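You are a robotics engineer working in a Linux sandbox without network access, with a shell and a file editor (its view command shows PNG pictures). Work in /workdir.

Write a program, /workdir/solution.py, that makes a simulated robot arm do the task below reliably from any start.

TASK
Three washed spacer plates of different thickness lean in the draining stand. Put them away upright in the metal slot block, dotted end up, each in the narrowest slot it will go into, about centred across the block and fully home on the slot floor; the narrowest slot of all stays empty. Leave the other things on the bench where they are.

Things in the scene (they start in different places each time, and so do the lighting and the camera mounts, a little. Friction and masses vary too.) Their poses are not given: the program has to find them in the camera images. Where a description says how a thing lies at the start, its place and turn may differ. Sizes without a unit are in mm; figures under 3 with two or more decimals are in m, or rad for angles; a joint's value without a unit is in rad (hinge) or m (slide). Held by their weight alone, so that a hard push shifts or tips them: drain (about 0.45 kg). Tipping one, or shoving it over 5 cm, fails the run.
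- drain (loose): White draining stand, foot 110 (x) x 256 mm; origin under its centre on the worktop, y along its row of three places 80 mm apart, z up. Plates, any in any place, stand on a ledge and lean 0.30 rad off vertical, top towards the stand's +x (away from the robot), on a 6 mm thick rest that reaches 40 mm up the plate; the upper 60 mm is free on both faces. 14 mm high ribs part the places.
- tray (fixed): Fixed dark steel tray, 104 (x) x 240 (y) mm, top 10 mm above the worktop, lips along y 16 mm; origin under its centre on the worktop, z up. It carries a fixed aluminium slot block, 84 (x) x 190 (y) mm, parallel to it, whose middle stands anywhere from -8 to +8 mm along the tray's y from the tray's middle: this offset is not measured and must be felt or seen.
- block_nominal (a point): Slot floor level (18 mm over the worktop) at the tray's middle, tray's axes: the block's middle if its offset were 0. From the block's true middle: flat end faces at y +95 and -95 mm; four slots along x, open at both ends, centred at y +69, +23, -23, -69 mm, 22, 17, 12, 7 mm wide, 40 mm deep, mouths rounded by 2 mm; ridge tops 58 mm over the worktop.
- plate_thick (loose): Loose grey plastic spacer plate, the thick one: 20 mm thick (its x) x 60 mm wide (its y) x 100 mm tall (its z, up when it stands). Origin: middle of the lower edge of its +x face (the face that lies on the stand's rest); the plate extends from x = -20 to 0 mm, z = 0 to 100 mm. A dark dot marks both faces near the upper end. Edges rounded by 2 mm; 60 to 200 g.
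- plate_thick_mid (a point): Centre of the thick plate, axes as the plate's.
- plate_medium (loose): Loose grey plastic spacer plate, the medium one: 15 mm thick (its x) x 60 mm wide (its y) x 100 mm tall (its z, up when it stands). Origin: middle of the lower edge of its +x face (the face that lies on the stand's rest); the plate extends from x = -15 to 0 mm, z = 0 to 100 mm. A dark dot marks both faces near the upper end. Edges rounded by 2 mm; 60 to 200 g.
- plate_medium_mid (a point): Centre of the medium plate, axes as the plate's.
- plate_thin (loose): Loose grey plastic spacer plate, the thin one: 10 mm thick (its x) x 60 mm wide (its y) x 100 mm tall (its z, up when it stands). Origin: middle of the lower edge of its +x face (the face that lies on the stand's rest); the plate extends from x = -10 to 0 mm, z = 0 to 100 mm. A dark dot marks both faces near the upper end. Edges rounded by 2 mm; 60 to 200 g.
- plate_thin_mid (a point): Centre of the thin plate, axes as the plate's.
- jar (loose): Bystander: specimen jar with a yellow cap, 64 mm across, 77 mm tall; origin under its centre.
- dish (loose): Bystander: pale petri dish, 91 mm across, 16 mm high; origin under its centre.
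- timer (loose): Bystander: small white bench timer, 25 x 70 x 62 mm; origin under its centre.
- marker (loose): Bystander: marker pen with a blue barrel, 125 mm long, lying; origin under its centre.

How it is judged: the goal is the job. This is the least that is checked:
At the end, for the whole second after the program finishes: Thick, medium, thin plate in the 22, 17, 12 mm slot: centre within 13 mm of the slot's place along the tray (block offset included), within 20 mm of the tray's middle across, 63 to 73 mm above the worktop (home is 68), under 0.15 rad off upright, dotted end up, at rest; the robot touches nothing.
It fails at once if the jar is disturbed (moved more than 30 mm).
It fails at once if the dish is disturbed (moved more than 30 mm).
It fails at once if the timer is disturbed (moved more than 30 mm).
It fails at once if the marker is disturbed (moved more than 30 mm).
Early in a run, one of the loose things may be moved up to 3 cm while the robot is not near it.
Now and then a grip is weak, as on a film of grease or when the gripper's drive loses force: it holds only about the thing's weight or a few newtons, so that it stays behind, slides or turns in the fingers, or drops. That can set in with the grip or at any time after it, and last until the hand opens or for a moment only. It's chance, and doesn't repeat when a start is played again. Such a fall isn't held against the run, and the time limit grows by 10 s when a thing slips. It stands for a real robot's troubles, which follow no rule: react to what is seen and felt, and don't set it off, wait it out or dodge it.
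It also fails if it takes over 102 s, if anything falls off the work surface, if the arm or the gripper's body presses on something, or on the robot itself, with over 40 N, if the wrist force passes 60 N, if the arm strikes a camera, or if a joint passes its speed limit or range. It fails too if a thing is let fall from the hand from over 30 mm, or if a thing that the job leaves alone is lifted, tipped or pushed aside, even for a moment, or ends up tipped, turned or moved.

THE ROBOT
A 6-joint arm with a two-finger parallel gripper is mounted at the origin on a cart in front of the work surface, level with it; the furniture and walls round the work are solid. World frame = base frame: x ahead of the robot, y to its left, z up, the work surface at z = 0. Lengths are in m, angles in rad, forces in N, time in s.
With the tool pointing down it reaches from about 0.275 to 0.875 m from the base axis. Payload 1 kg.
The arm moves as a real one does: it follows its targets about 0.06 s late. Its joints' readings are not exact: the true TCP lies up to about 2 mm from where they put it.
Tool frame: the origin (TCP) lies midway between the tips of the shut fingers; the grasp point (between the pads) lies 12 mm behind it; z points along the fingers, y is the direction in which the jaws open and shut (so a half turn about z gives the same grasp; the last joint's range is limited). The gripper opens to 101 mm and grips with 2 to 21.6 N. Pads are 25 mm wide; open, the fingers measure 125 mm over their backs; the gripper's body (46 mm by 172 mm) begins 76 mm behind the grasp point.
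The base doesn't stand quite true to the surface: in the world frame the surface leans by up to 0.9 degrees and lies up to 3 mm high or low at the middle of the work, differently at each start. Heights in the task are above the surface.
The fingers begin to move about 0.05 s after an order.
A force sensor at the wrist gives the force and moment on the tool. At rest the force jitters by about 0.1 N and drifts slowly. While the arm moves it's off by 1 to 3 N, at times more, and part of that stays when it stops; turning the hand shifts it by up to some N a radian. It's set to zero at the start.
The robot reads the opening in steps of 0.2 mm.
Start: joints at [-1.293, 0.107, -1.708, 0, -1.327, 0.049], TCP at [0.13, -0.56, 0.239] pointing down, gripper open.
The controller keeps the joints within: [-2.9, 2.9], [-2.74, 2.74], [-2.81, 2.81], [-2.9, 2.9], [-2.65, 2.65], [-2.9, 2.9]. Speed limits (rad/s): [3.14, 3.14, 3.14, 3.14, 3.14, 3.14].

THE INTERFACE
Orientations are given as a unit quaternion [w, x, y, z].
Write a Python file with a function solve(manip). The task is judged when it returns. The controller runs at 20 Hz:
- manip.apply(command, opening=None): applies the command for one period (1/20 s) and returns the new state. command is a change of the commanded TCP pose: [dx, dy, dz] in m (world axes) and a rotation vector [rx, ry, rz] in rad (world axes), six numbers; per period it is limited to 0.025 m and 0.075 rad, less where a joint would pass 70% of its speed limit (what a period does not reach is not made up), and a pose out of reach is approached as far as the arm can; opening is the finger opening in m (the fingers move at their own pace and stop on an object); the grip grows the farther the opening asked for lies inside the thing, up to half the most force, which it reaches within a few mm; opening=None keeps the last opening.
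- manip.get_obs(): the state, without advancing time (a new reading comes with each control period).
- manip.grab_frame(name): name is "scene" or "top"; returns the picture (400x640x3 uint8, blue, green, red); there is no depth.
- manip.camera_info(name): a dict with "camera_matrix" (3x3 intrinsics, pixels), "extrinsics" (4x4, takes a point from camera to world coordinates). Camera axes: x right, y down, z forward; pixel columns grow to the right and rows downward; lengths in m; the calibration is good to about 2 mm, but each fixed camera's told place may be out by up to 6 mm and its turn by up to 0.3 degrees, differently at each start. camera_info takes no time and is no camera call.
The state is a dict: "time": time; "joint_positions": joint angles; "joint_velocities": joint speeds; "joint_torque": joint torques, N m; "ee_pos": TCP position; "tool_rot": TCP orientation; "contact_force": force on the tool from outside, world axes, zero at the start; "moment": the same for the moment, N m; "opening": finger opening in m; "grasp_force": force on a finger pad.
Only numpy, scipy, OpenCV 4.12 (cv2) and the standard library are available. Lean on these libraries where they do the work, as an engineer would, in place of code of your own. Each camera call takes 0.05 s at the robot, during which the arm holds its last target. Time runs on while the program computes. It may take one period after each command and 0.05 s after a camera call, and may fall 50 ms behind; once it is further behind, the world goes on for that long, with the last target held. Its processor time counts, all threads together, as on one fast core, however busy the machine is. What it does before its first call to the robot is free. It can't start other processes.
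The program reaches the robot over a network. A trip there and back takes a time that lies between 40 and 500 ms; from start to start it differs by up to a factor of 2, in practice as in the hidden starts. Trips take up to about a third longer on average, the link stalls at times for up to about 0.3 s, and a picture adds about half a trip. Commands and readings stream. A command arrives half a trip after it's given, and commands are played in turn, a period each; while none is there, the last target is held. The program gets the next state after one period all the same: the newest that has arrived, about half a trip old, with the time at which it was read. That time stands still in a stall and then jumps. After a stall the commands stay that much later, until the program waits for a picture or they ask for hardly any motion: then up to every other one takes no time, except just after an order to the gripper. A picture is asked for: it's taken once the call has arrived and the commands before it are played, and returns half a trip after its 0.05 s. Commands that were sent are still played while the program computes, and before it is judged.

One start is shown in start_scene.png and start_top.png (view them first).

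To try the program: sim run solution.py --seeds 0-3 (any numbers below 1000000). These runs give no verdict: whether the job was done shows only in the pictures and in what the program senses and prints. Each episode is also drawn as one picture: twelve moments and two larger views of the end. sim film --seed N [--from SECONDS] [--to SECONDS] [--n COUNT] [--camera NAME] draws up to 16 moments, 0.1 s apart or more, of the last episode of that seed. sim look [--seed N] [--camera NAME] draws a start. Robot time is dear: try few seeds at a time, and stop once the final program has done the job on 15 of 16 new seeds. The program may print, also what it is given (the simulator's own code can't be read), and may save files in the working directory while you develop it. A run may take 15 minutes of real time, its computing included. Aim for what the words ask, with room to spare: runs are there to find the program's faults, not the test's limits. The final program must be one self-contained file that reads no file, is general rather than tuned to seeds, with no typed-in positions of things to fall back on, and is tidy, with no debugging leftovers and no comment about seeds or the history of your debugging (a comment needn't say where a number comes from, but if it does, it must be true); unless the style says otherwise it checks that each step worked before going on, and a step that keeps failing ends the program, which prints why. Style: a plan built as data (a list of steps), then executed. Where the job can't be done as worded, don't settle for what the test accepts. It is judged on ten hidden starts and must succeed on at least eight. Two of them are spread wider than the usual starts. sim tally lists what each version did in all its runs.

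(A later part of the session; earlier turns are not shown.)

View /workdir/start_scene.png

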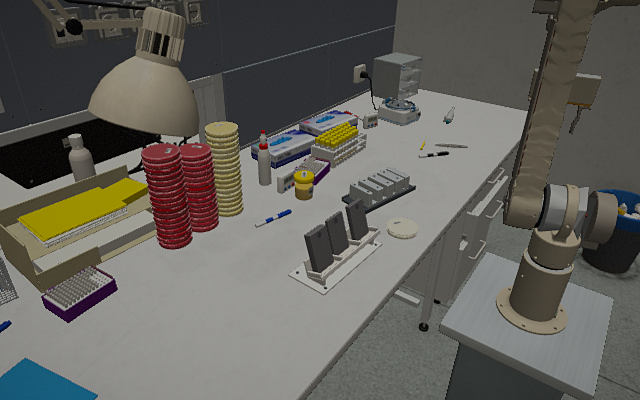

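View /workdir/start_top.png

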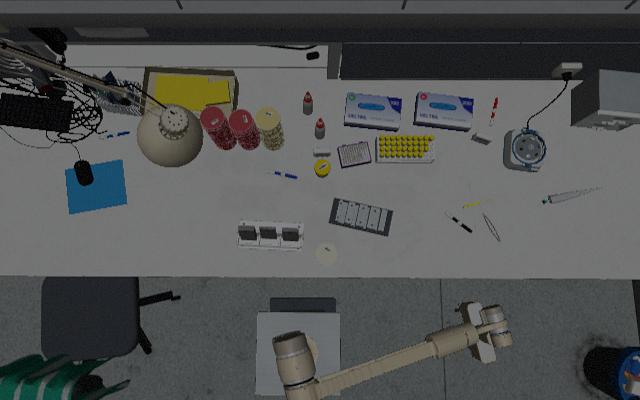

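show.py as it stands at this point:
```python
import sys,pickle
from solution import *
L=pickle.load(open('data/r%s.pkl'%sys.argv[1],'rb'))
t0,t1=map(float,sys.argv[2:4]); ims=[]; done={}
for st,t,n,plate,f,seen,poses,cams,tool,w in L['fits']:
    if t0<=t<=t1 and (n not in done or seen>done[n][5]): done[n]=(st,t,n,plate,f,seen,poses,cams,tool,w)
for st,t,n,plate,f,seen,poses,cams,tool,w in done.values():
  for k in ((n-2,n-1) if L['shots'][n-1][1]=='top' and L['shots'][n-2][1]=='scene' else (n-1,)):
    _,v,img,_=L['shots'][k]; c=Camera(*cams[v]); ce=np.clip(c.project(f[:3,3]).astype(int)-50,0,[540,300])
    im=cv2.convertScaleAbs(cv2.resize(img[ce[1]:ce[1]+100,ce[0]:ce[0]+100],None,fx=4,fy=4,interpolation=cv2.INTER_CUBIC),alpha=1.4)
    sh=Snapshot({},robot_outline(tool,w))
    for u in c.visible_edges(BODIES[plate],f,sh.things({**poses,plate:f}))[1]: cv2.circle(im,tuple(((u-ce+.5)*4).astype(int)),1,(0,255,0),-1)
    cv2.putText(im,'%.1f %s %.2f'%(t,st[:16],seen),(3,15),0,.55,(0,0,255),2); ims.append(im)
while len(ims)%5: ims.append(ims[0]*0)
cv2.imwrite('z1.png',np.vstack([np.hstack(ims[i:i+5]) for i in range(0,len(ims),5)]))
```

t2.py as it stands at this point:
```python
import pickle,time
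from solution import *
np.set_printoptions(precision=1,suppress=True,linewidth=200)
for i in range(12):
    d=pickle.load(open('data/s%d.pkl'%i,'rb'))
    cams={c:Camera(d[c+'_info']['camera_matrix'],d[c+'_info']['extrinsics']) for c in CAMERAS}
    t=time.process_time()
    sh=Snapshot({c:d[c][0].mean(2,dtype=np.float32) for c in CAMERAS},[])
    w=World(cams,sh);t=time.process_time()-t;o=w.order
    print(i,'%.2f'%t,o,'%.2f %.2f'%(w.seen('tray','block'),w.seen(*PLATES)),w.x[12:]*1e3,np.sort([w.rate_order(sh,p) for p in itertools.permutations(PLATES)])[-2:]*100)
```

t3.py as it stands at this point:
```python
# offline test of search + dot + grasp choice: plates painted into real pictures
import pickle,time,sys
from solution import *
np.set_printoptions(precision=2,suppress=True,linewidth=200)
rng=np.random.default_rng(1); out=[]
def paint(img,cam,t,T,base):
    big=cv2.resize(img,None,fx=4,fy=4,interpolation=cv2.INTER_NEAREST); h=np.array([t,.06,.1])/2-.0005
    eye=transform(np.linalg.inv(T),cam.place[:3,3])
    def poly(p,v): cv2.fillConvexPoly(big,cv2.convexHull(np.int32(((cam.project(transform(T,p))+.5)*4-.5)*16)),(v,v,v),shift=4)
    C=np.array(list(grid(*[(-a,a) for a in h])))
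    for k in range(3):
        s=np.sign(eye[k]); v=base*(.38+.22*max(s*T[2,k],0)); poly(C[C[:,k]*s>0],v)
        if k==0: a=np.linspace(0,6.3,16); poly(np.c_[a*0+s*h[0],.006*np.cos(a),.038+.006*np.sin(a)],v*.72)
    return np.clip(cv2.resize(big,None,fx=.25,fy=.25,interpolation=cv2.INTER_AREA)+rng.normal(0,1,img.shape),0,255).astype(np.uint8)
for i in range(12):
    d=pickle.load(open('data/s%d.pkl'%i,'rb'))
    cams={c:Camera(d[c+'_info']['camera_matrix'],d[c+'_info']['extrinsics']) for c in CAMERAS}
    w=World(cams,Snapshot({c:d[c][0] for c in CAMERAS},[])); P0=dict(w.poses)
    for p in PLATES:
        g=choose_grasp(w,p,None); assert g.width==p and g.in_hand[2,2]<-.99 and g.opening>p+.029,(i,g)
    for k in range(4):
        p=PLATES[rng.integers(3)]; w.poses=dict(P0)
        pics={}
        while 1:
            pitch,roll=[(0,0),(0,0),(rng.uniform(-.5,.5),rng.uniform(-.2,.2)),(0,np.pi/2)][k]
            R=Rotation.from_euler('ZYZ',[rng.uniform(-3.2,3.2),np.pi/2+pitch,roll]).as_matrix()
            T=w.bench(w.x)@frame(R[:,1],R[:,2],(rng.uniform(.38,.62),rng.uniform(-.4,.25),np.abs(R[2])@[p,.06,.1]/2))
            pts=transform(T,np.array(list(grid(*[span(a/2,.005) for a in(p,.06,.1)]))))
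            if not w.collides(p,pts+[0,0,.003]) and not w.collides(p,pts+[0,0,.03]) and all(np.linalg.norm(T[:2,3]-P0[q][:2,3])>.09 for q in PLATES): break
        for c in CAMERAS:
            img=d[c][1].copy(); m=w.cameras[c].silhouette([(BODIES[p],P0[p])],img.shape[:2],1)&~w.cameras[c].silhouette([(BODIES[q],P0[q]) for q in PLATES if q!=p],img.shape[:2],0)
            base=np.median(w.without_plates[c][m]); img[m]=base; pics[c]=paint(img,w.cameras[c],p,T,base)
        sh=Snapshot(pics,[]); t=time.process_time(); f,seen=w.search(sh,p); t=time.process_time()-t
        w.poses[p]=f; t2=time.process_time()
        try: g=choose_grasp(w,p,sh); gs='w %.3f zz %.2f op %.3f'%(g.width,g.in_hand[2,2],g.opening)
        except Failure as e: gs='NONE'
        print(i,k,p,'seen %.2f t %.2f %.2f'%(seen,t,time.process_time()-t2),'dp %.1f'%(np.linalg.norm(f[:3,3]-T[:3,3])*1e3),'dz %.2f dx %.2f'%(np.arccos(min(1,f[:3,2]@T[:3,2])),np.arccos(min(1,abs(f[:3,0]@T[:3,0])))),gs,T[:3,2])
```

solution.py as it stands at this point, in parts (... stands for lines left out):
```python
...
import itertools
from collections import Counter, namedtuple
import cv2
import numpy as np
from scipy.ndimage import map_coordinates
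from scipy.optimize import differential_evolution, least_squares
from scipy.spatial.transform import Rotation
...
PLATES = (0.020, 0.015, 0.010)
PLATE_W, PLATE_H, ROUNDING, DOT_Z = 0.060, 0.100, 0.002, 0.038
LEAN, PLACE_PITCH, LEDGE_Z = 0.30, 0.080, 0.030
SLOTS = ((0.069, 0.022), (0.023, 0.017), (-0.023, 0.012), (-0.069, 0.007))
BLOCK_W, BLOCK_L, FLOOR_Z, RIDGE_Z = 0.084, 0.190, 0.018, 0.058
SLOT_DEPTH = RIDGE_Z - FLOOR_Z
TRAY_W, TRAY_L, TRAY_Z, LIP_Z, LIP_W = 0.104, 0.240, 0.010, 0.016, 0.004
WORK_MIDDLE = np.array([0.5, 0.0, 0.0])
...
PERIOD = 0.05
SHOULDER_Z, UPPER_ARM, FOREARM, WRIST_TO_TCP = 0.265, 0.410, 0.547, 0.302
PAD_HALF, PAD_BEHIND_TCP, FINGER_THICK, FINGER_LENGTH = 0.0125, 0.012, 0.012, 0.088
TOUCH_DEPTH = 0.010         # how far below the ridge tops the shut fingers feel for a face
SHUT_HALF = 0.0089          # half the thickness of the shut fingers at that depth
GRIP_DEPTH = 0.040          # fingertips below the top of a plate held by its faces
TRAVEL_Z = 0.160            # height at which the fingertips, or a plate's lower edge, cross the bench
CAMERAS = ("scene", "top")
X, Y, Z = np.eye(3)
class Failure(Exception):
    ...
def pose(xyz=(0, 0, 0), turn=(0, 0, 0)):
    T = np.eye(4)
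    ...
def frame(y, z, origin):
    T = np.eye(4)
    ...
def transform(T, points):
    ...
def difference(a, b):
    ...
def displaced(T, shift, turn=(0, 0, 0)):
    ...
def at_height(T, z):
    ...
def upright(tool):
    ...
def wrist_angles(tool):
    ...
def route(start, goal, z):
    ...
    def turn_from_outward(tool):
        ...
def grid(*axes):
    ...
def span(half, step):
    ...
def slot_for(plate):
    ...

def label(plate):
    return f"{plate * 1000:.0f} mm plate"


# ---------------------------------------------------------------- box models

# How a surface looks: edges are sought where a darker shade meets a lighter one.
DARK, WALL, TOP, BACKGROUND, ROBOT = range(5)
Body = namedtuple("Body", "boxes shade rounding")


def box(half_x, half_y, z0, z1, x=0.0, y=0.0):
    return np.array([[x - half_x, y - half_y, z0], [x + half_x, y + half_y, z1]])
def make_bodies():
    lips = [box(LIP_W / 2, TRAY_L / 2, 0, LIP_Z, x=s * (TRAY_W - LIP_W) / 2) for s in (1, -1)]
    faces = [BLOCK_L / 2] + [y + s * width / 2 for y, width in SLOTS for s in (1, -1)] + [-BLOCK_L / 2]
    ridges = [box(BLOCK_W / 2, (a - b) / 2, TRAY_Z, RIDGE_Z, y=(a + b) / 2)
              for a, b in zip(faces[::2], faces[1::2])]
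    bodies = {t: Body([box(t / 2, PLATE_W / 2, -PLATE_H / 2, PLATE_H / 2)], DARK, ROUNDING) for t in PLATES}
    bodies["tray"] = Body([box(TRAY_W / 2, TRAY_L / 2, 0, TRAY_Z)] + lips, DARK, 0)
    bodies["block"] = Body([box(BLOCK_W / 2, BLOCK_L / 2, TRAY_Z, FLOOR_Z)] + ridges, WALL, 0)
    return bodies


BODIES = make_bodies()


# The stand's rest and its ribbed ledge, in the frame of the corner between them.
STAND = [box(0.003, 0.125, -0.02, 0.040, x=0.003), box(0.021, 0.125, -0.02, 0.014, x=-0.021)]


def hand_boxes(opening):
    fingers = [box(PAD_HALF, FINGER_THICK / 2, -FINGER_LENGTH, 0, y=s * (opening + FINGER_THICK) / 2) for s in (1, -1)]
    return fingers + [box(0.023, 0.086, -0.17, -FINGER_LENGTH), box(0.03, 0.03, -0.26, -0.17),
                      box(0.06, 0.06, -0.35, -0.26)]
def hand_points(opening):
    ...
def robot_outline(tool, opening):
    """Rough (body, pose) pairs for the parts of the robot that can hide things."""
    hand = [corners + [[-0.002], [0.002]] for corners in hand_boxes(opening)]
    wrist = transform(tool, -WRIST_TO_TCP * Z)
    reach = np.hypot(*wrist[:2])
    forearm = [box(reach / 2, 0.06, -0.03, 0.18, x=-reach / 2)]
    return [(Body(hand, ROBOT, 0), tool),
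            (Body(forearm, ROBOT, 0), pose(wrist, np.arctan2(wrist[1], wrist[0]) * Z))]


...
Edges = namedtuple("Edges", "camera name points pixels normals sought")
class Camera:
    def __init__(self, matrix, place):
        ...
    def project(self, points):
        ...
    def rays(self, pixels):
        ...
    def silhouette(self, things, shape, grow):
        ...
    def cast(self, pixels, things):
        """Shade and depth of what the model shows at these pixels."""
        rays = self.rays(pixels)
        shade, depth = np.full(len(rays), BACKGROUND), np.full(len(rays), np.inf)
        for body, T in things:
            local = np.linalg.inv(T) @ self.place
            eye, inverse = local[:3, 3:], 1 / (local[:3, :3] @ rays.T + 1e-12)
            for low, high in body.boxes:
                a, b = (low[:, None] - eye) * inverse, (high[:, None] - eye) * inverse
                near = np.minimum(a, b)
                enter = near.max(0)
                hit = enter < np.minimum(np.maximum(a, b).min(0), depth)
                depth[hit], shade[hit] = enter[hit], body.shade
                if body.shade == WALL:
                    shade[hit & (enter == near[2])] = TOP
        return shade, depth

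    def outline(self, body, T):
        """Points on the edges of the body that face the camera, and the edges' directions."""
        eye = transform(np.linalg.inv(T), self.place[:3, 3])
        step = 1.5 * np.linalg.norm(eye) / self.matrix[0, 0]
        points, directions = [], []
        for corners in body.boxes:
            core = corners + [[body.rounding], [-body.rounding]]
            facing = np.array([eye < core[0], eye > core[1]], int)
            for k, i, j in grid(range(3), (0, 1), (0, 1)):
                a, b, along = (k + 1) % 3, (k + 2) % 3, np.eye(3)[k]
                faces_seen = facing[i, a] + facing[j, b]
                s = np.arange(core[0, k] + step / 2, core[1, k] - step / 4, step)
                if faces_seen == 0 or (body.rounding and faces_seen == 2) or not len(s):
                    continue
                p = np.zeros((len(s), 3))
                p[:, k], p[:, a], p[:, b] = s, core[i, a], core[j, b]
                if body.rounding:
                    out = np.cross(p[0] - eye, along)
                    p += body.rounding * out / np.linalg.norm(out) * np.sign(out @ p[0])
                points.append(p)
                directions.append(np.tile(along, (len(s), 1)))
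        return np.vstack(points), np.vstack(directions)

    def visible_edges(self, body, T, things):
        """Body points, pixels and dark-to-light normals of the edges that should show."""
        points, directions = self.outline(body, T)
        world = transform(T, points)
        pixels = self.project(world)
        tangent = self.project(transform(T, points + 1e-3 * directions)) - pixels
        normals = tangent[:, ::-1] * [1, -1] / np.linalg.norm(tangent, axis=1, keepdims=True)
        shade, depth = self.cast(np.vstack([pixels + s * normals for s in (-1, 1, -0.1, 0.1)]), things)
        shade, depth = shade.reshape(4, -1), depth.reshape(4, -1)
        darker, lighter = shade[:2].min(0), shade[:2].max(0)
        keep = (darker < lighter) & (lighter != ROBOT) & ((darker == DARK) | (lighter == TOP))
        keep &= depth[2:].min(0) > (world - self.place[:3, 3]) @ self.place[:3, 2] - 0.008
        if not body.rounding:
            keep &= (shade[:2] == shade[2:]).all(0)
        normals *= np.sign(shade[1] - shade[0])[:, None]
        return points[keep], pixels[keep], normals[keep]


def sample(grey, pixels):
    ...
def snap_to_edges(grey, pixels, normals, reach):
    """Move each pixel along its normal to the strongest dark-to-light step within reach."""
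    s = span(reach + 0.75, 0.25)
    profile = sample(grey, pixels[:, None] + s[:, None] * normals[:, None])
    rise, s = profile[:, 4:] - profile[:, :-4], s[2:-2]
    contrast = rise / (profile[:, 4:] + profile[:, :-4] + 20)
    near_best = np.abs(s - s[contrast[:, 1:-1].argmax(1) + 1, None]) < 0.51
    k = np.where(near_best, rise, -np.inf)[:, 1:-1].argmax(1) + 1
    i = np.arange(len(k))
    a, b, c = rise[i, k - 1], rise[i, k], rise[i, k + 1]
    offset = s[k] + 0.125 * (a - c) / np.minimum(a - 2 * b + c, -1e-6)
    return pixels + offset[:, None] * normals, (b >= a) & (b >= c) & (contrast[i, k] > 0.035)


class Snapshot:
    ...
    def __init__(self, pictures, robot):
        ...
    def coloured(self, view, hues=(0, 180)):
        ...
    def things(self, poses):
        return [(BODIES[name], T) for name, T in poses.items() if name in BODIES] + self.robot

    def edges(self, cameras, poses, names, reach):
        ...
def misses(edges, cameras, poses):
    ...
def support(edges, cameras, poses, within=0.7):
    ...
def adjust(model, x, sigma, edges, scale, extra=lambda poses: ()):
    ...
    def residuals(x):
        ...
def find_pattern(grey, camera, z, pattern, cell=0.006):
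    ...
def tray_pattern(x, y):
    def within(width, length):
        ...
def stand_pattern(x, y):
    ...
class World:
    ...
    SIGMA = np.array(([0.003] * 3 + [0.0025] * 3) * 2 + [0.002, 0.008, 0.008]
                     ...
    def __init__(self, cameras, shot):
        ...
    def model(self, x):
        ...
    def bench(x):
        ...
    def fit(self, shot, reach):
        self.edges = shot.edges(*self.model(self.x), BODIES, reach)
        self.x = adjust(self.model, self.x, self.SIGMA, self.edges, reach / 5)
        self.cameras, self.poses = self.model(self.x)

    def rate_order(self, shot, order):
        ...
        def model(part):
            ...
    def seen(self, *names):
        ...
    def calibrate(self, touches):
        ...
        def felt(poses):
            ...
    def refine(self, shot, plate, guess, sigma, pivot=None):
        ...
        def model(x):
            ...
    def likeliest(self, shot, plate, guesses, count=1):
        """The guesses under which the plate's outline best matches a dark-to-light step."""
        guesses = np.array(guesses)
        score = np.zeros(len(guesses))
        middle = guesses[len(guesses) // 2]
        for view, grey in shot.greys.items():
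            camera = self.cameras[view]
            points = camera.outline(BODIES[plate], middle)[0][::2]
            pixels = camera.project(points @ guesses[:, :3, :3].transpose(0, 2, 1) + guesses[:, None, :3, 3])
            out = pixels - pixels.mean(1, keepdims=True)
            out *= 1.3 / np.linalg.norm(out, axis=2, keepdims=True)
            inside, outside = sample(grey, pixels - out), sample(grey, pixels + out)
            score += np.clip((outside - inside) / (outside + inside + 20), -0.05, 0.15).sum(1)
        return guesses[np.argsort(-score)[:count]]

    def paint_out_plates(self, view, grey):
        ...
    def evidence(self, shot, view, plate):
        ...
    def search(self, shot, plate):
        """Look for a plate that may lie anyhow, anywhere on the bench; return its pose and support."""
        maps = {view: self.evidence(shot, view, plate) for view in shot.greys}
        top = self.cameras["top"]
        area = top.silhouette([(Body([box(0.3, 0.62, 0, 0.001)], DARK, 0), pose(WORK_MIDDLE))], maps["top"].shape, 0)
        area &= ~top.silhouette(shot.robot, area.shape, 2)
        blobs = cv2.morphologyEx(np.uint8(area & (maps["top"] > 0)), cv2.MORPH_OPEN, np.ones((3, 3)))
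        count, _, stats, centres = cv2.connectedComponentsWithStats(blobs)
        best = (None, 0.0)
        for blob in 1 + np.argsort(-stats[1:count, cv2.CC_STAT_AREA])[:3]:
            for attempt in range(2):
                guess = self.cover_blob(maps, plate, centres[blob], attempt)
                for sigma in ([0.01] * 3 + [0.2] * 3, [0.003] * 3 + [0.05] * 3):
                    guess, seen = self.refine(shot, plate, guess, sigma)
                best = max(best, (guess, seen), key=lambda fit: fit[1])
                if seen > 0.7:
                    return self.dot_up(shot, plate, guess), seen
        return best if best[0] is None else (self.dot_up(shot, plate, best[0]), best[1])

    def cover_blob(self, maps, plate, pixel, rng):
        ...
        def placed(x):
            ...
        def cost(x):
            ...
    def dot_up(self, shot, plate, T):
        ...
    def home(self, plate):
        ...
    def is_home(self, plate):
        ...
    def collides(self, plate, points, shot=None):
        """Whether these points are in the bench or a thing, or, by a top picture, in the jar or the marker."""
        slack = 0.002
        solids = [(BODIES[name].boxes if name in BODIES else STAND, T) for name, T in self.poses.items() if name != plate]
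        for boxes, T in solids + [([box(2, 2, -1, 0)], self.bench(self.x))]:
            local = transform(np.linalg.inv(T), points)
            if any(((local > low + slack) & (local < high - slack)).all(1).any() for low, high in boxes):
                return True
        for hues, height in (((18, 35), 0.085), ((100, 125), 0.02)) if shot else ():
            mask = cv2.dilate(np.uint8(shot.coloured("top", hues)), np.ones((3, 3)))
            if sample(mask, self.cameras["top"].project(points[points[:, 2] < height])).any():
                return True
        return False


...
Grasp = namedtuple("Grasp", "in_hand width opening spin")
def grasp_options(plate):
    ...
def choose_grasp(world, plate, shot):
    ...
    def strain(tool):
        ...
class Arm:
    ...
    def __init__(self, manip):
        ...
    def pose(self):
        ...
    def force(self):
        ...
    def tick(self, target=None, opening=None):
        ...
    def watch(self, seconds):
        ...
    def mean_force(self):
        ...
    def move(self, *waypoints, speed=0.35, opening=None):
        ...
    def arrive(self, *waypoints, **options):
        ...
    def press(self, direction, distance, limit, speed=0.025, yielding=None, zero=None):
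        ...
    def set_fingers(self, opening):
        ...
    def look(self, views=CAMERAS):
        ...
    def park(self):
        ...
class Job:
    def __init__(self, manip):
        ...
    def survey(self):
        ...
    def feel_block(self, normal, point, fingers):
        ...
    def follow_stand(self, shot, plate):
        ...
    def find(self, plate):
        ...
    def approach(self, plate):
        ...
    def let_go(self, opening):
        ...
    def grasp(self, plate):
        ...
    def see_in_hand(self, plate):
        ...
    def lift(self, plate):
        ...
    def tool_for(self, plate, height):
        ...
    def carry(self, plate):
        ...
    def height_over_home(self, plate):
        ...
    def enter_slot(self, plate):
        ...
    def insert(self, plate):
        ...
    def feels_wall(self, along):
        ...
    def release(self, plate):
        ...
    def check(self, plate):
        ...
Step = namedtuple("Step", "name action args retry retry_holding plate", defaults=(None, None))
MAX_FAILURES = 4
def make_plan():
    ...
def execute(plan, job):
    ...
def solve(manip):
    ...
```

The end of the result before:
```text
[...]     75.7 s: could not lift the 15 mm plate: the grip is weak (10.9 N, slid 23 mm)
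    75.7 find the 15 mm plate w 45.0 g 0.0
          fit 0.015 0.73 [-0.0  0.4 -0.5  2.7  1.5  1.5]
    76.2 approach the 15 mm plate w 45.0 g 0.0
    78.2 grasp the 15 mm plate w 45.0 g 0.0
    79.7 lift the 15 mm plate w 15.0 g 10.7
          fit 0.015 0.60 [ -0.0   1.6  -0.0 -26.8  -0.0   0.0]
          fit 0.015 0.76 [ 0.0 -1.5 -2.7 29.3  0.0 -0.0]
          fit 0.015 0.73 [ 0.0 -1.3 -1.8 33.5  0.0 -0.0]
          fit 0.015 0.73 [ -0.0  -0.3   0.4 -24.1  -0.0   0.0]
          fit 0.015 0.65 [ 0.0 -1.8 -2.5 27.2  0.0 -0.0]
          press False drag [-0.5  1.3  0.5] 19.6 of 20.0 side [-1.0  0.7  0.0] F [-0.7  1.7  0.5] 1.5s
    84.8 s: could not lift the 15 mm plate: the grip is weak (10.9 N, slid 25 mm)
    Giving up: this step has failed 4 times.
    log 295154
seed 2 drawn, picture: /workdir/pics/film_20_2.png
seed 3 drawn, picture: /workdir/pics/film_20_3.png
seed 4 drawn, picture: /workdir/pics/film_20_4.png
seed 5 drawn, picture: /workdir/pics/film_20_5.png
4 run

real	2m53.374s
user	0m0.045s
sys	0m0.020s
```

```bash
cd /workdir; python3 show.py 295154 29 57; cp z1.png z2.png; python3 show.py 336461 42 68
```

View /workdir/z2.png

View /workdir/z1.png

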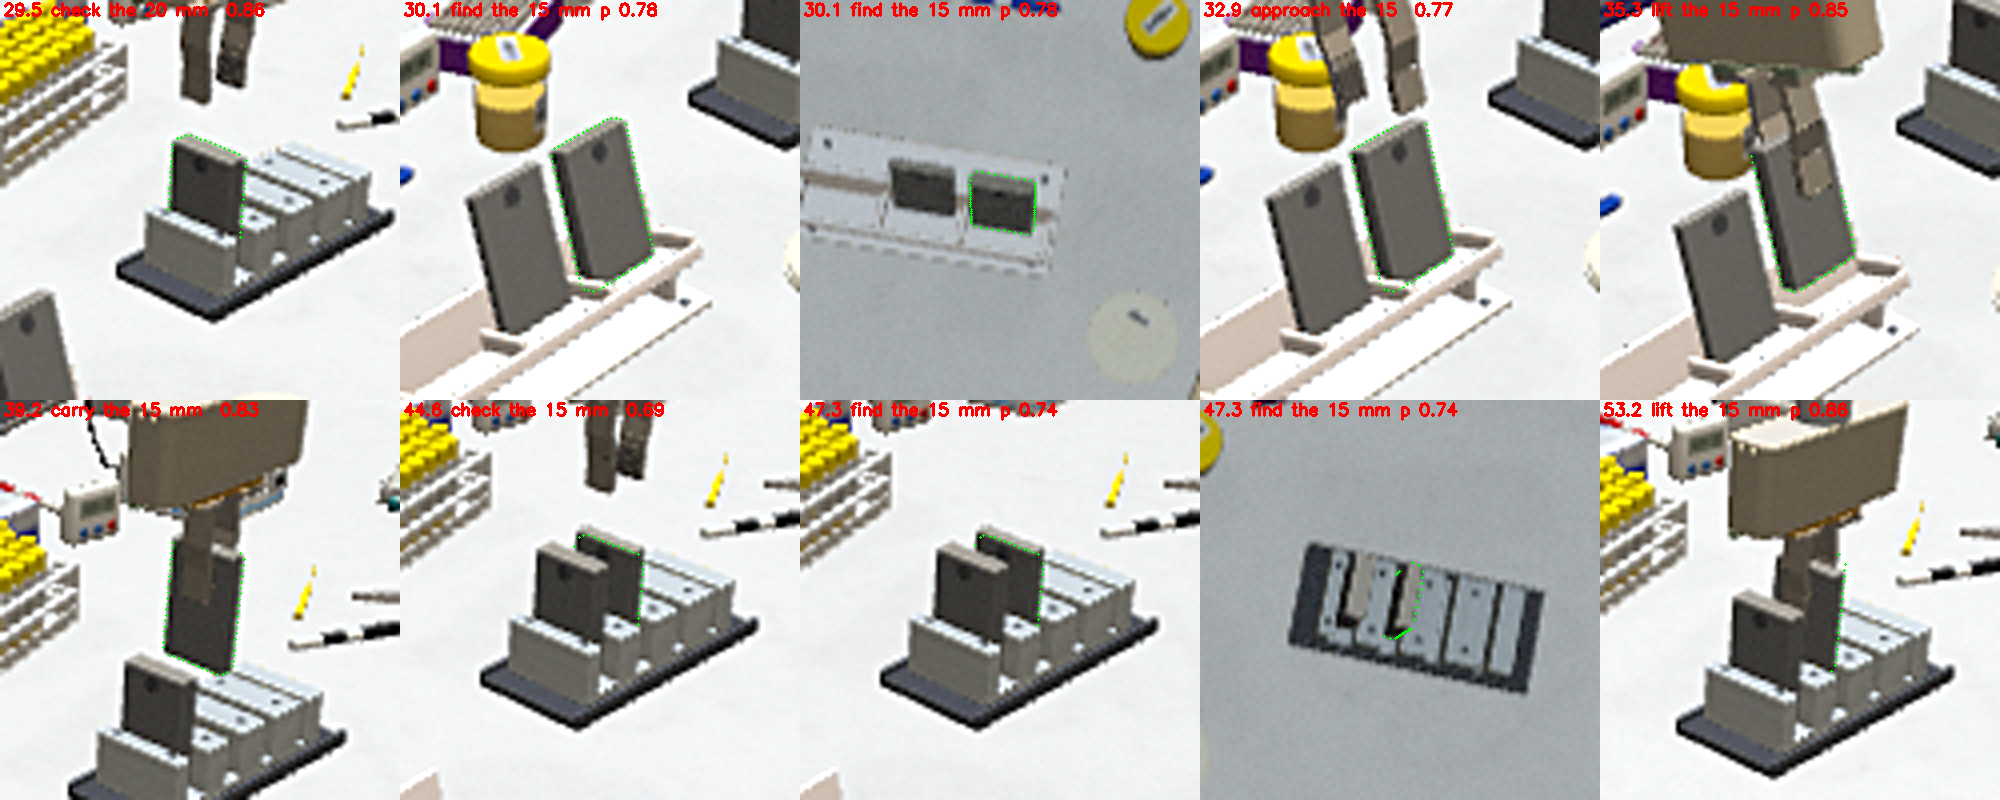

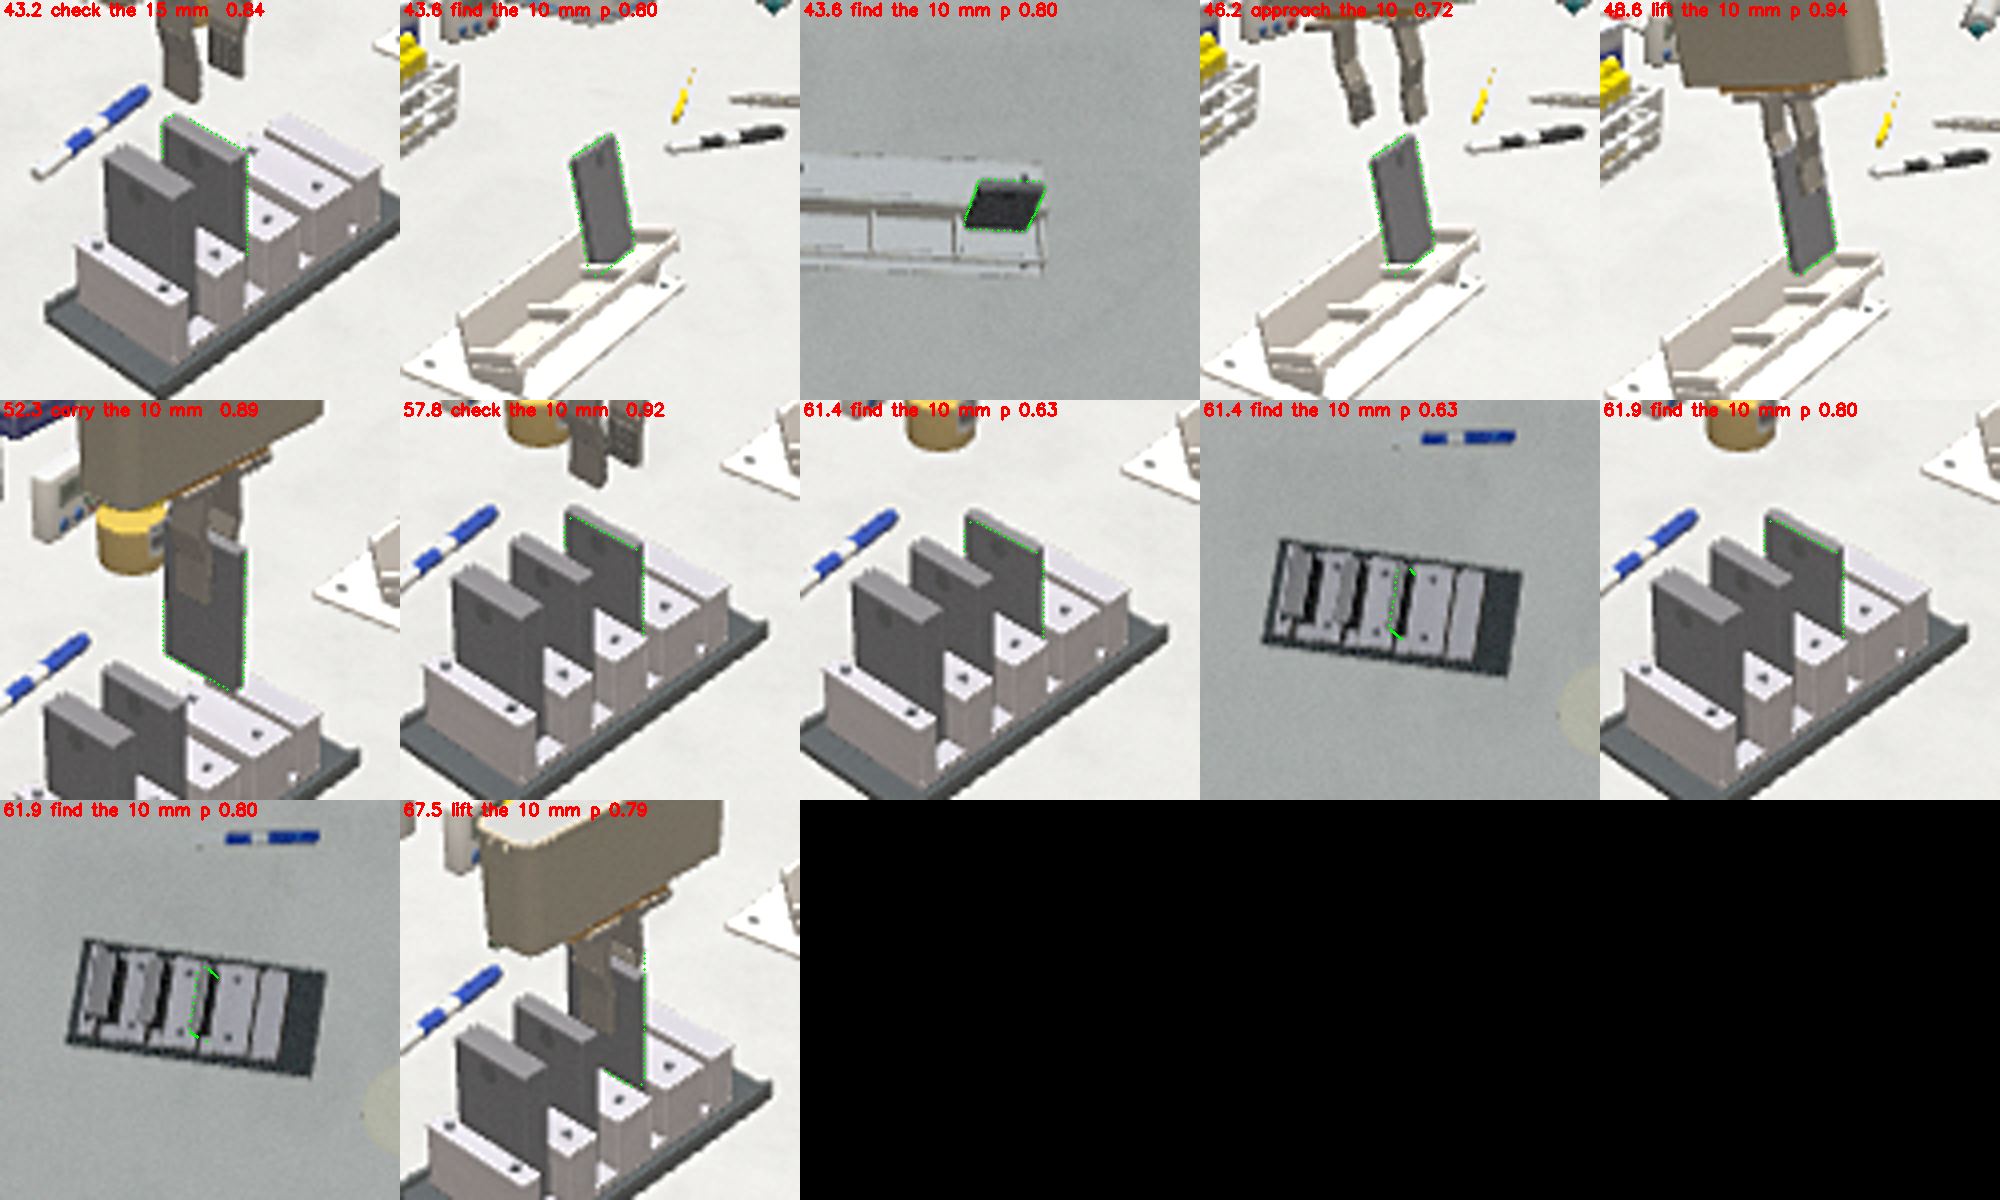

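```bash
cd /workdir; cat > ed.py <<'E'
s=open('solution.py').read()
def rep(a,b,cnt=1):
    global s
    assert s.count(a)==cnt,(a,s.count(a)); s=s.replace(a,b)
def between(a,b,new):
    global s
    i=s.index(a); j=s.index(b,i) if b else len(s); s=s[:i]+new+s[j:]
def save(): open('solution.py','w').write(s)
E
python3 - <<'E'
exec(open('ed.py').read())
between("# How a surface looks","def box(",'''# Shades of surfaces from dark to light.  Edges are sought where a darker one meets a lighter one.
DARK, PLATE_TOP, WALL, TOP, BACKGROUND, UNKNOWN = range(6)
Body = namedtuple("Body", "boxes side_shade top_shade rounding", defaults=(UNKNOWN, UNKNOWN, 0.0))


''')
rep("PLATE_H / 2)], DARK, ROUNDING) for t in PLATES}","PLATE_H / 2)], DARK, PLATE_TOP, ROUNDING)\n              for t in PLATES}")
rep("+ lips, DARK, 0)","+ lips, DARK, DARK)")
rep("+ ridges, WALL, 0)\n","+ ridges, WALL, TOP)\n    bodies[\"stand\"] = Body([box(0.02, 0.002, 0, 0.014, x=-0.02, y=y * PLACE_PITCH) for y in (-1.5, -0.5, 0.5, 1.5)])\n")
rep("# The stand's rest and its ribbed ledge, in the frame of the corner between them.\nSTAND =","# The stand's frame is in the corner between rest and ledge.  In pictures only its ribs matter.\nSTAND_SOLID =")
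rep("[(BODIES[name].boxes if name in BODIES else STAND, T) for name, T in self.poses.items() if name != plate]","[(STAND_SOLID if name == \"stand\" else BODIES[name].boxes, T)\n                  for name, T in self.poses.items() if name != plate]")
rep(" if name in BODIES] + self.robot","] + self.robot")
rep("Body(hand, ROBOT, 0), tool),\n            (Body(forearm, ROBOT, 0)","Body(hand), tool), (Body(forearm)")
rep("0.001)], DARK, 0)","0.001)])")
rep("self.model(self.x), BODIES, reach)","self.model(self.x), (\"tray\", \"block\", *PLATES), reach)")
rep('''                depth[hit], shade[hit] = enter[hit], body.shade
                if body.shade == WALL:
                    shade[hit & (enter == near[2])] = TOP
''','''                on_top = np.abs(T[2, near[:, hit].argmax(0)]) > 0.85
                depth[hit], shade[hit] = enter[hit], np.where(on_top, body.top_shade, body.side_shade)
''')
rep("faces_seen == 0 or (body.rounding and faces_seen == 2) or not len(s)","faces_seen == 0 or not len(s)")
rep('''                if body.rounding:
                    out = np.cross(p[0] - eye, along)
                    p += body.rounding * out / np.linalg.norm(out) * np.sign(out @ p[0])
''','''                if body.rounding:
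                    out = np.cross(p[0] - eye, along) if faces_seen == 1 else np.sign(p[0]) * (1 - along)
                    p += body.rounding * out / np.linalg.norm(out) * np.sign(out @ p[0])
''')
rep("if faces_seen == 0 or not len(s)","if not 0 < faces_seen <= 1 + inner or not len(s)")
rep("def outline(self, body, T):\n        \"\"\"Points on the edges of the body that face the camera,","def outline(self, body, T, inner=True):\n        \"\"\"Points on the body's contour (and the inner edges that face the camera),")
rep("camera.outline(BODIES[plate], middle)[0]","camera.outline(BODIES[plate], middle, inner=False)[0]")
rep("(lighter != ROBOT) & ((darker == DARK) | (lighter == TOP))","(lighter != UNKNOWN)\n        keep &= (darker == DARK) | (lighter == TOP) | ((darker == PLATE_TOP) & (lighter == BACKGROUND))")
rep('''    near_best = np.abs(s - s[contrast[:, 1:-1].argmax(1) + 1, None]) < 0.51
''','''    merit = np.sqrt(np.maximum(contrast, 0)) * np.exp(-0.7 * (s / reach) ** 2)
    near_best = np.abs(s - s[merit[:, 1:-1].argmax(1) + 1, None]) < 0.76
''')
rep("to the strongest dark-to-light step within reach","to a strong, near dark-to-light step within reach")
save()
E
cat > t4.py <<'E'
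import pickle,glob,sys,solution
from solution import *
np.set_printoptions(precision=1,suppress=True,linewidth=200)
if len(sys.argv)>1:
    for p in PLATES: BODIES[p]=BODIES[p]._replace(rounding=float(sys.argv[1]))
rng=np.random.default_rng(0); R={}
class A: pass
for fn in sorted(glob.glob('data/r*.pkl')):
    L=pickle.load(open(fn,'rb')); last=None; placed=set()
    for st,t,n,plate,f,seen,poses,cams,tool,wd in L['fits']:
        if n==last or 'stand' not in poses: continue
        last=n; kind=st.split()[0]
        w=World.__new__(World); w.cameras={k:Camera(*c) for k,c in cams.items()}; w.poses=poses
        pics={L['shots'][k][1]:L['shots'][k][2] for k in ((n-2,n-1) if L['shots'][n-1][1]=='top' else (n-1,))}
        sh=Snapshot(pics,robot_outline(tool,wd))
        if kind=='check':
            placed.add(plate)
            g,s=w.refine(sh,plate,w.home(plate),[0.001,0.008,0.008,0.08,0.02,0.01]); R.setdefault(kind,[]).append(np.r_[s*100,difference(np.eye(4),np.linalg.inv(w.home(plate))@g)[1:4]*1e3])
        elif kind in('lift','carry') and not(kind=='lift' and plate in placed):
          for big in (0,1,1):
            j=Job.__new__(Job); j.world=w; j.arm=A(); j.arm.pose=tool; j.arm.look=lambda v:sh
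            ih=np.linalg.inv(tool)@f; pad=pose(-.012*Z)
            pert=pad@pose((rng.uniform(-.004,.004),0,-rng.uniform(0,.03)*big+rng.uniform(-.004,.004)),Y*rng.uniform(-.3,.3)*big)@np.linalg.inv(pad)
            j.grip=Grasp(pert@ih,plate,0,0); j.see_in_hand(plate)
            R.setdefault(kind+str(big),[]).append(np.r_[w.refine(sh,plate,tool@j.grip.in_hand,[1e-5]*6)[1]*100,difference(np.eye(4),np.linalg.inv(ih)@j.grip.in_hand)[1:4]*1e3])
        elif kind in('find','approach') and plate not in placed:
            g,s=w.refine(sh,plate,poses[plate],[.004]*3+[.015]*3); R.setdefault(kind,[]).append(np.r_[s*100,difference(poses[plate],g)[:3]*1e3])
for k,v in R.items(): v=np.array(v); print(k,len(v),'mean',v.mean(0),'min',v.min(0),'max',v.max(0),'bad',(np.abs(v[:,1:3]).max(1)>3.5).sum())
E
sed -i 's/v=base\*(.38+.22\*max(s\*T\[2,k\],0))/v=float(base*(.38+.28*max(s*T[2,k],0)))/' t3.py
export OMP_NUM_THREADS=1; python3 t4.py > o1 & python3 t4.py 0.0007 > o2 & python3 t2.py > o3 2>&1 & python3 t3.py > o4 2>&1; wait; cat o1; echo; cat o2 o3 o4
```

```text
find 10 mean [93.4 -0.1  0.2  0.1] min [87.6 -0.5 -0.6 -0.9] max [97.6  0.1  1.   0.8] bad 0
approach 10 mean [92.6 -0.  -0.1 -0. ] min [78.8 -0.3 -0.4 -0.5] max [100.    0.2   0.2   0.4] bad 0
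lift0 10 mean [96.7 -0.2 -0.1 10.2] min [80.  -2.2 -0.3  2.2] max [100.    0.3   0.1  54.6] bad 0
lift1 20 mean [94.1 -0.  -0.1  6. ] min [ 60.   -1.2  -0.3 -50.6] max [100.    0.5   0.5  71.4] bad 0
carry0 16 mean [97.6  0.  -0.1 -1.1] min [ 91.2  -0.3  -0.4 -23.3] max [100.    0.6   0.2   8.3] bad 0
carry1 32 mean [97.4  0.  -0.1 -0.8] min [ 89.8  -0.4  -0.5 -34.2] max [100.    0.7   0.2  15.8] bad 0
check 16 mean [98.  -1.8  0.7  2.4] min [ 95.3  -3.4  -0.  -10.1] max [100.   -0.7   1.3  15.8] bad 0

find 10 mean [94.2 -0.1  0.2  0.1] min [88.5 -0.5 -0.6 -1.1] max [98.6  0.3  1.1  1. ] bad 0
approach 10 mean [94.   0.2 -0.6 -0.4] min [81.7 -0.5 -1.1 -1.1] max [100.    0.6  -0.3   0.3] bad 0
lift0 10 mean [95.3 -0.4  0.3  5.2] min [65.  -1.9  0.  -6.2] max [100.    0.    0.7  32.7] bad 0
lift1 20 mean [94.5 -0.7 -0.3  4.7] min [ 66.7  -5.5 -10.9 -44.6] max [100.    0.6   1.4  71.2] bad 3
carry0 16 mean [94.  -0.2  0.4 -0.1] min [ 83.6  -0.6  -0.1 -12.7] max [100.    0.1   0.7  11.2] bad 0
carry1 32 mean [94.8 -0.1  0.4 -2.7] min [ 83.6  -0.5  -0.4 -36.9] max [100.    0.4   0.8  12.8] bad 0
check 16 mean [96.9 -2.2  0.2 -1.5] min [ 93.6  -3.9  -0.6 -14.3] max [100.   -1.1   0.7  11.3] bad 2
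Traceback (most recent call last):
  File "/workdir/t2.py", line 8, in <module>
    sh=Snapshot({c:d[c][0].mean(2,dtype=np.float32) for c in CAMERAS},[])
  File "/workdir/solution.py", line 294, in __init__
    self.greys = {view: cv2.transform(np.float32(p), np.full((1, 3), 1 / 3)) for view, p in pictures.items()}
                        ~~~~~~~~~~~~~^^^^^^^^^^^^^^^^^^^^^^^^^^^^^^^^^^^^^^^
cv2.error: OpenCV(4.12.0) /io/opencv/modules/core/src/matmul.dispatch.cpp:458: error: (-215:Assertion failed) scn == m.cols || scn + 1 == m.cols in function 'transform'

0 0 0.015 seen 1.00 t 0.28 0.04 dp 1.2 dz 0.00 dx 0.01 w 0.060 zz -0.27 op 0.090 [-0.96  0.27 -0.  ]
0 1 0.015 seen 0.99 t 0.27 0.04 dp 0.9 dz 0.01 dx 0.01 w 0.060 zz -0.66 op 0.090 [0.31 0.95 0.01]
0 2 0.015 seen 0.98 t 0.21 0.16 dp 0.8 dz 0.00 dx 0.00 NONE [ 0.87 -0.4  -0.27]
0 3 0.015 seen 0.91 t 0.38 0.04 dp 0.8 dz 0.01 dx 0.02 NONE [ 1.   -0.03  0.  ]
1 0 0.02 seen 0.96 t 0.24 0.05 dp 1.3 dz 0.01 dx 0.03 w 0.060 zz -0.54 op 0.090 [-0.85  0.53  0.  ]
1 1 0.01 seen 0.99 t 0.23 0.03 dp 1.3 dz 0.01 dx 0.01 w 0.060 zz -0.66 op 0.090 [-0.1   1.    0.01]
1 2 0.02 seen 0.93 t 0.19 0.03 dp 1.0 dz 0.00 dx 0.00 w 0.060 zz -0.54 op 0.090 [-0.08 -0.96 -0.27]
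1 3 0.015 seen 0.98 t 0.27 0.03 dp 0.4 dz 0.00 dx 0.01 w 0.015 zz -0.62 op 0.045 [ 0.62 -0.78 -0.  ]
2 0 0.01 seen 0.96 t 0.23 0.04 dp 0.4 dz 0.01 dx 0.01 w 0.060 zz -0.41 op 0.090 [-1.    0.06 -0.01]
2 1 0.01 seen 0.96 t 0.23 0.16 dp 0.7 dz 0.01 dx 0.01 NONE [-0.79 -0.62 -0.01]
2 2 0.015 seen 0.99 t 0.24 0.03 dp 0.6 dz 0.01 dx 0.01 w 0.060 zz -0.41 op 0.090 [-0.99  0.05  0.12]
2 3 0.015 seen 0.93 t 0.34 0.03 dp 0.7 dz 0.01 dx 0.01 w 0.015 zz -0.62 op 0.045 [-0.61  0.79  0.  ]
3 0 0.02 seen 0.94 t 0.22 0.04 dp 1.5 dz 0.00 dx 0.00 w 0.060 zz -0.66 op 0.090 [ 0.3  -0.96  0.01]
3 1 0.015 seen 0.99 t 0.28 0.04 dp 1.1 dz 0.01 dx 0.01 w 0.060 zz -0.66 op 0.090 [-0.13  0.99 -0.01]
3 2 0.01 seen 0.97 t 0.29 0.04 dp 2.0 dz 0.01 dx 0.01 w 0.060 zz -0.41 op 0.090 [-0.99  0.11  0.09]
3 3 0.02 seen 0.96 t 0.37 0.02 dp 1.7 dz 0.00 dx 0.01 NONE [ 0.47 -0.88  0.01]
4 0 0.02 seen 0.88 t 0.24 0.03 dp 0.9 dz 0.02 dx 0.02 w 0.060 zz -0.66 op 0.090 [-0.82 -0.57 -0.01]
4 1 0.015 seen 0.99 t 0.22 0.09 dp 1.0 dz 0.00 dx 0.02 w 0.060 zz -0.41 op 0.070 [ 0.44 -0.9   0.01]
4 2 0.02 seen 0.98 t 0.20 0.06 dp 1.0 dz 0.00 dx 0.01 w 0.060 zz -0.41 op 0.090 [ 0.9  -0.4  -0.18]
Traceback (most recent call last):
  File "/workdir/t3.py", line 35, in <module>
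    try: g=choose_grasp(w,p,sh); gs='w %.3f zz %.2f op %.3f'%(g.width,g.in_hand[2,2],g.opening)
           ~~~~~~~~~~~~^^^^^^^^
  File "/workdir/solution.py", line 597, in choose_grasp
    take, put = world.poses[plate] @ grip, world.home(plate) @ pose(turn=spin * Z) @ grip
                ~~~~~~~~~~~~~~~~~~~^~~~~~
ValueError: matmul: Input operand 0 does not have enough dimensions (has 0, gufunc core with signature (n?,k),(k,m?)->(n?,m?) requires 1)
```

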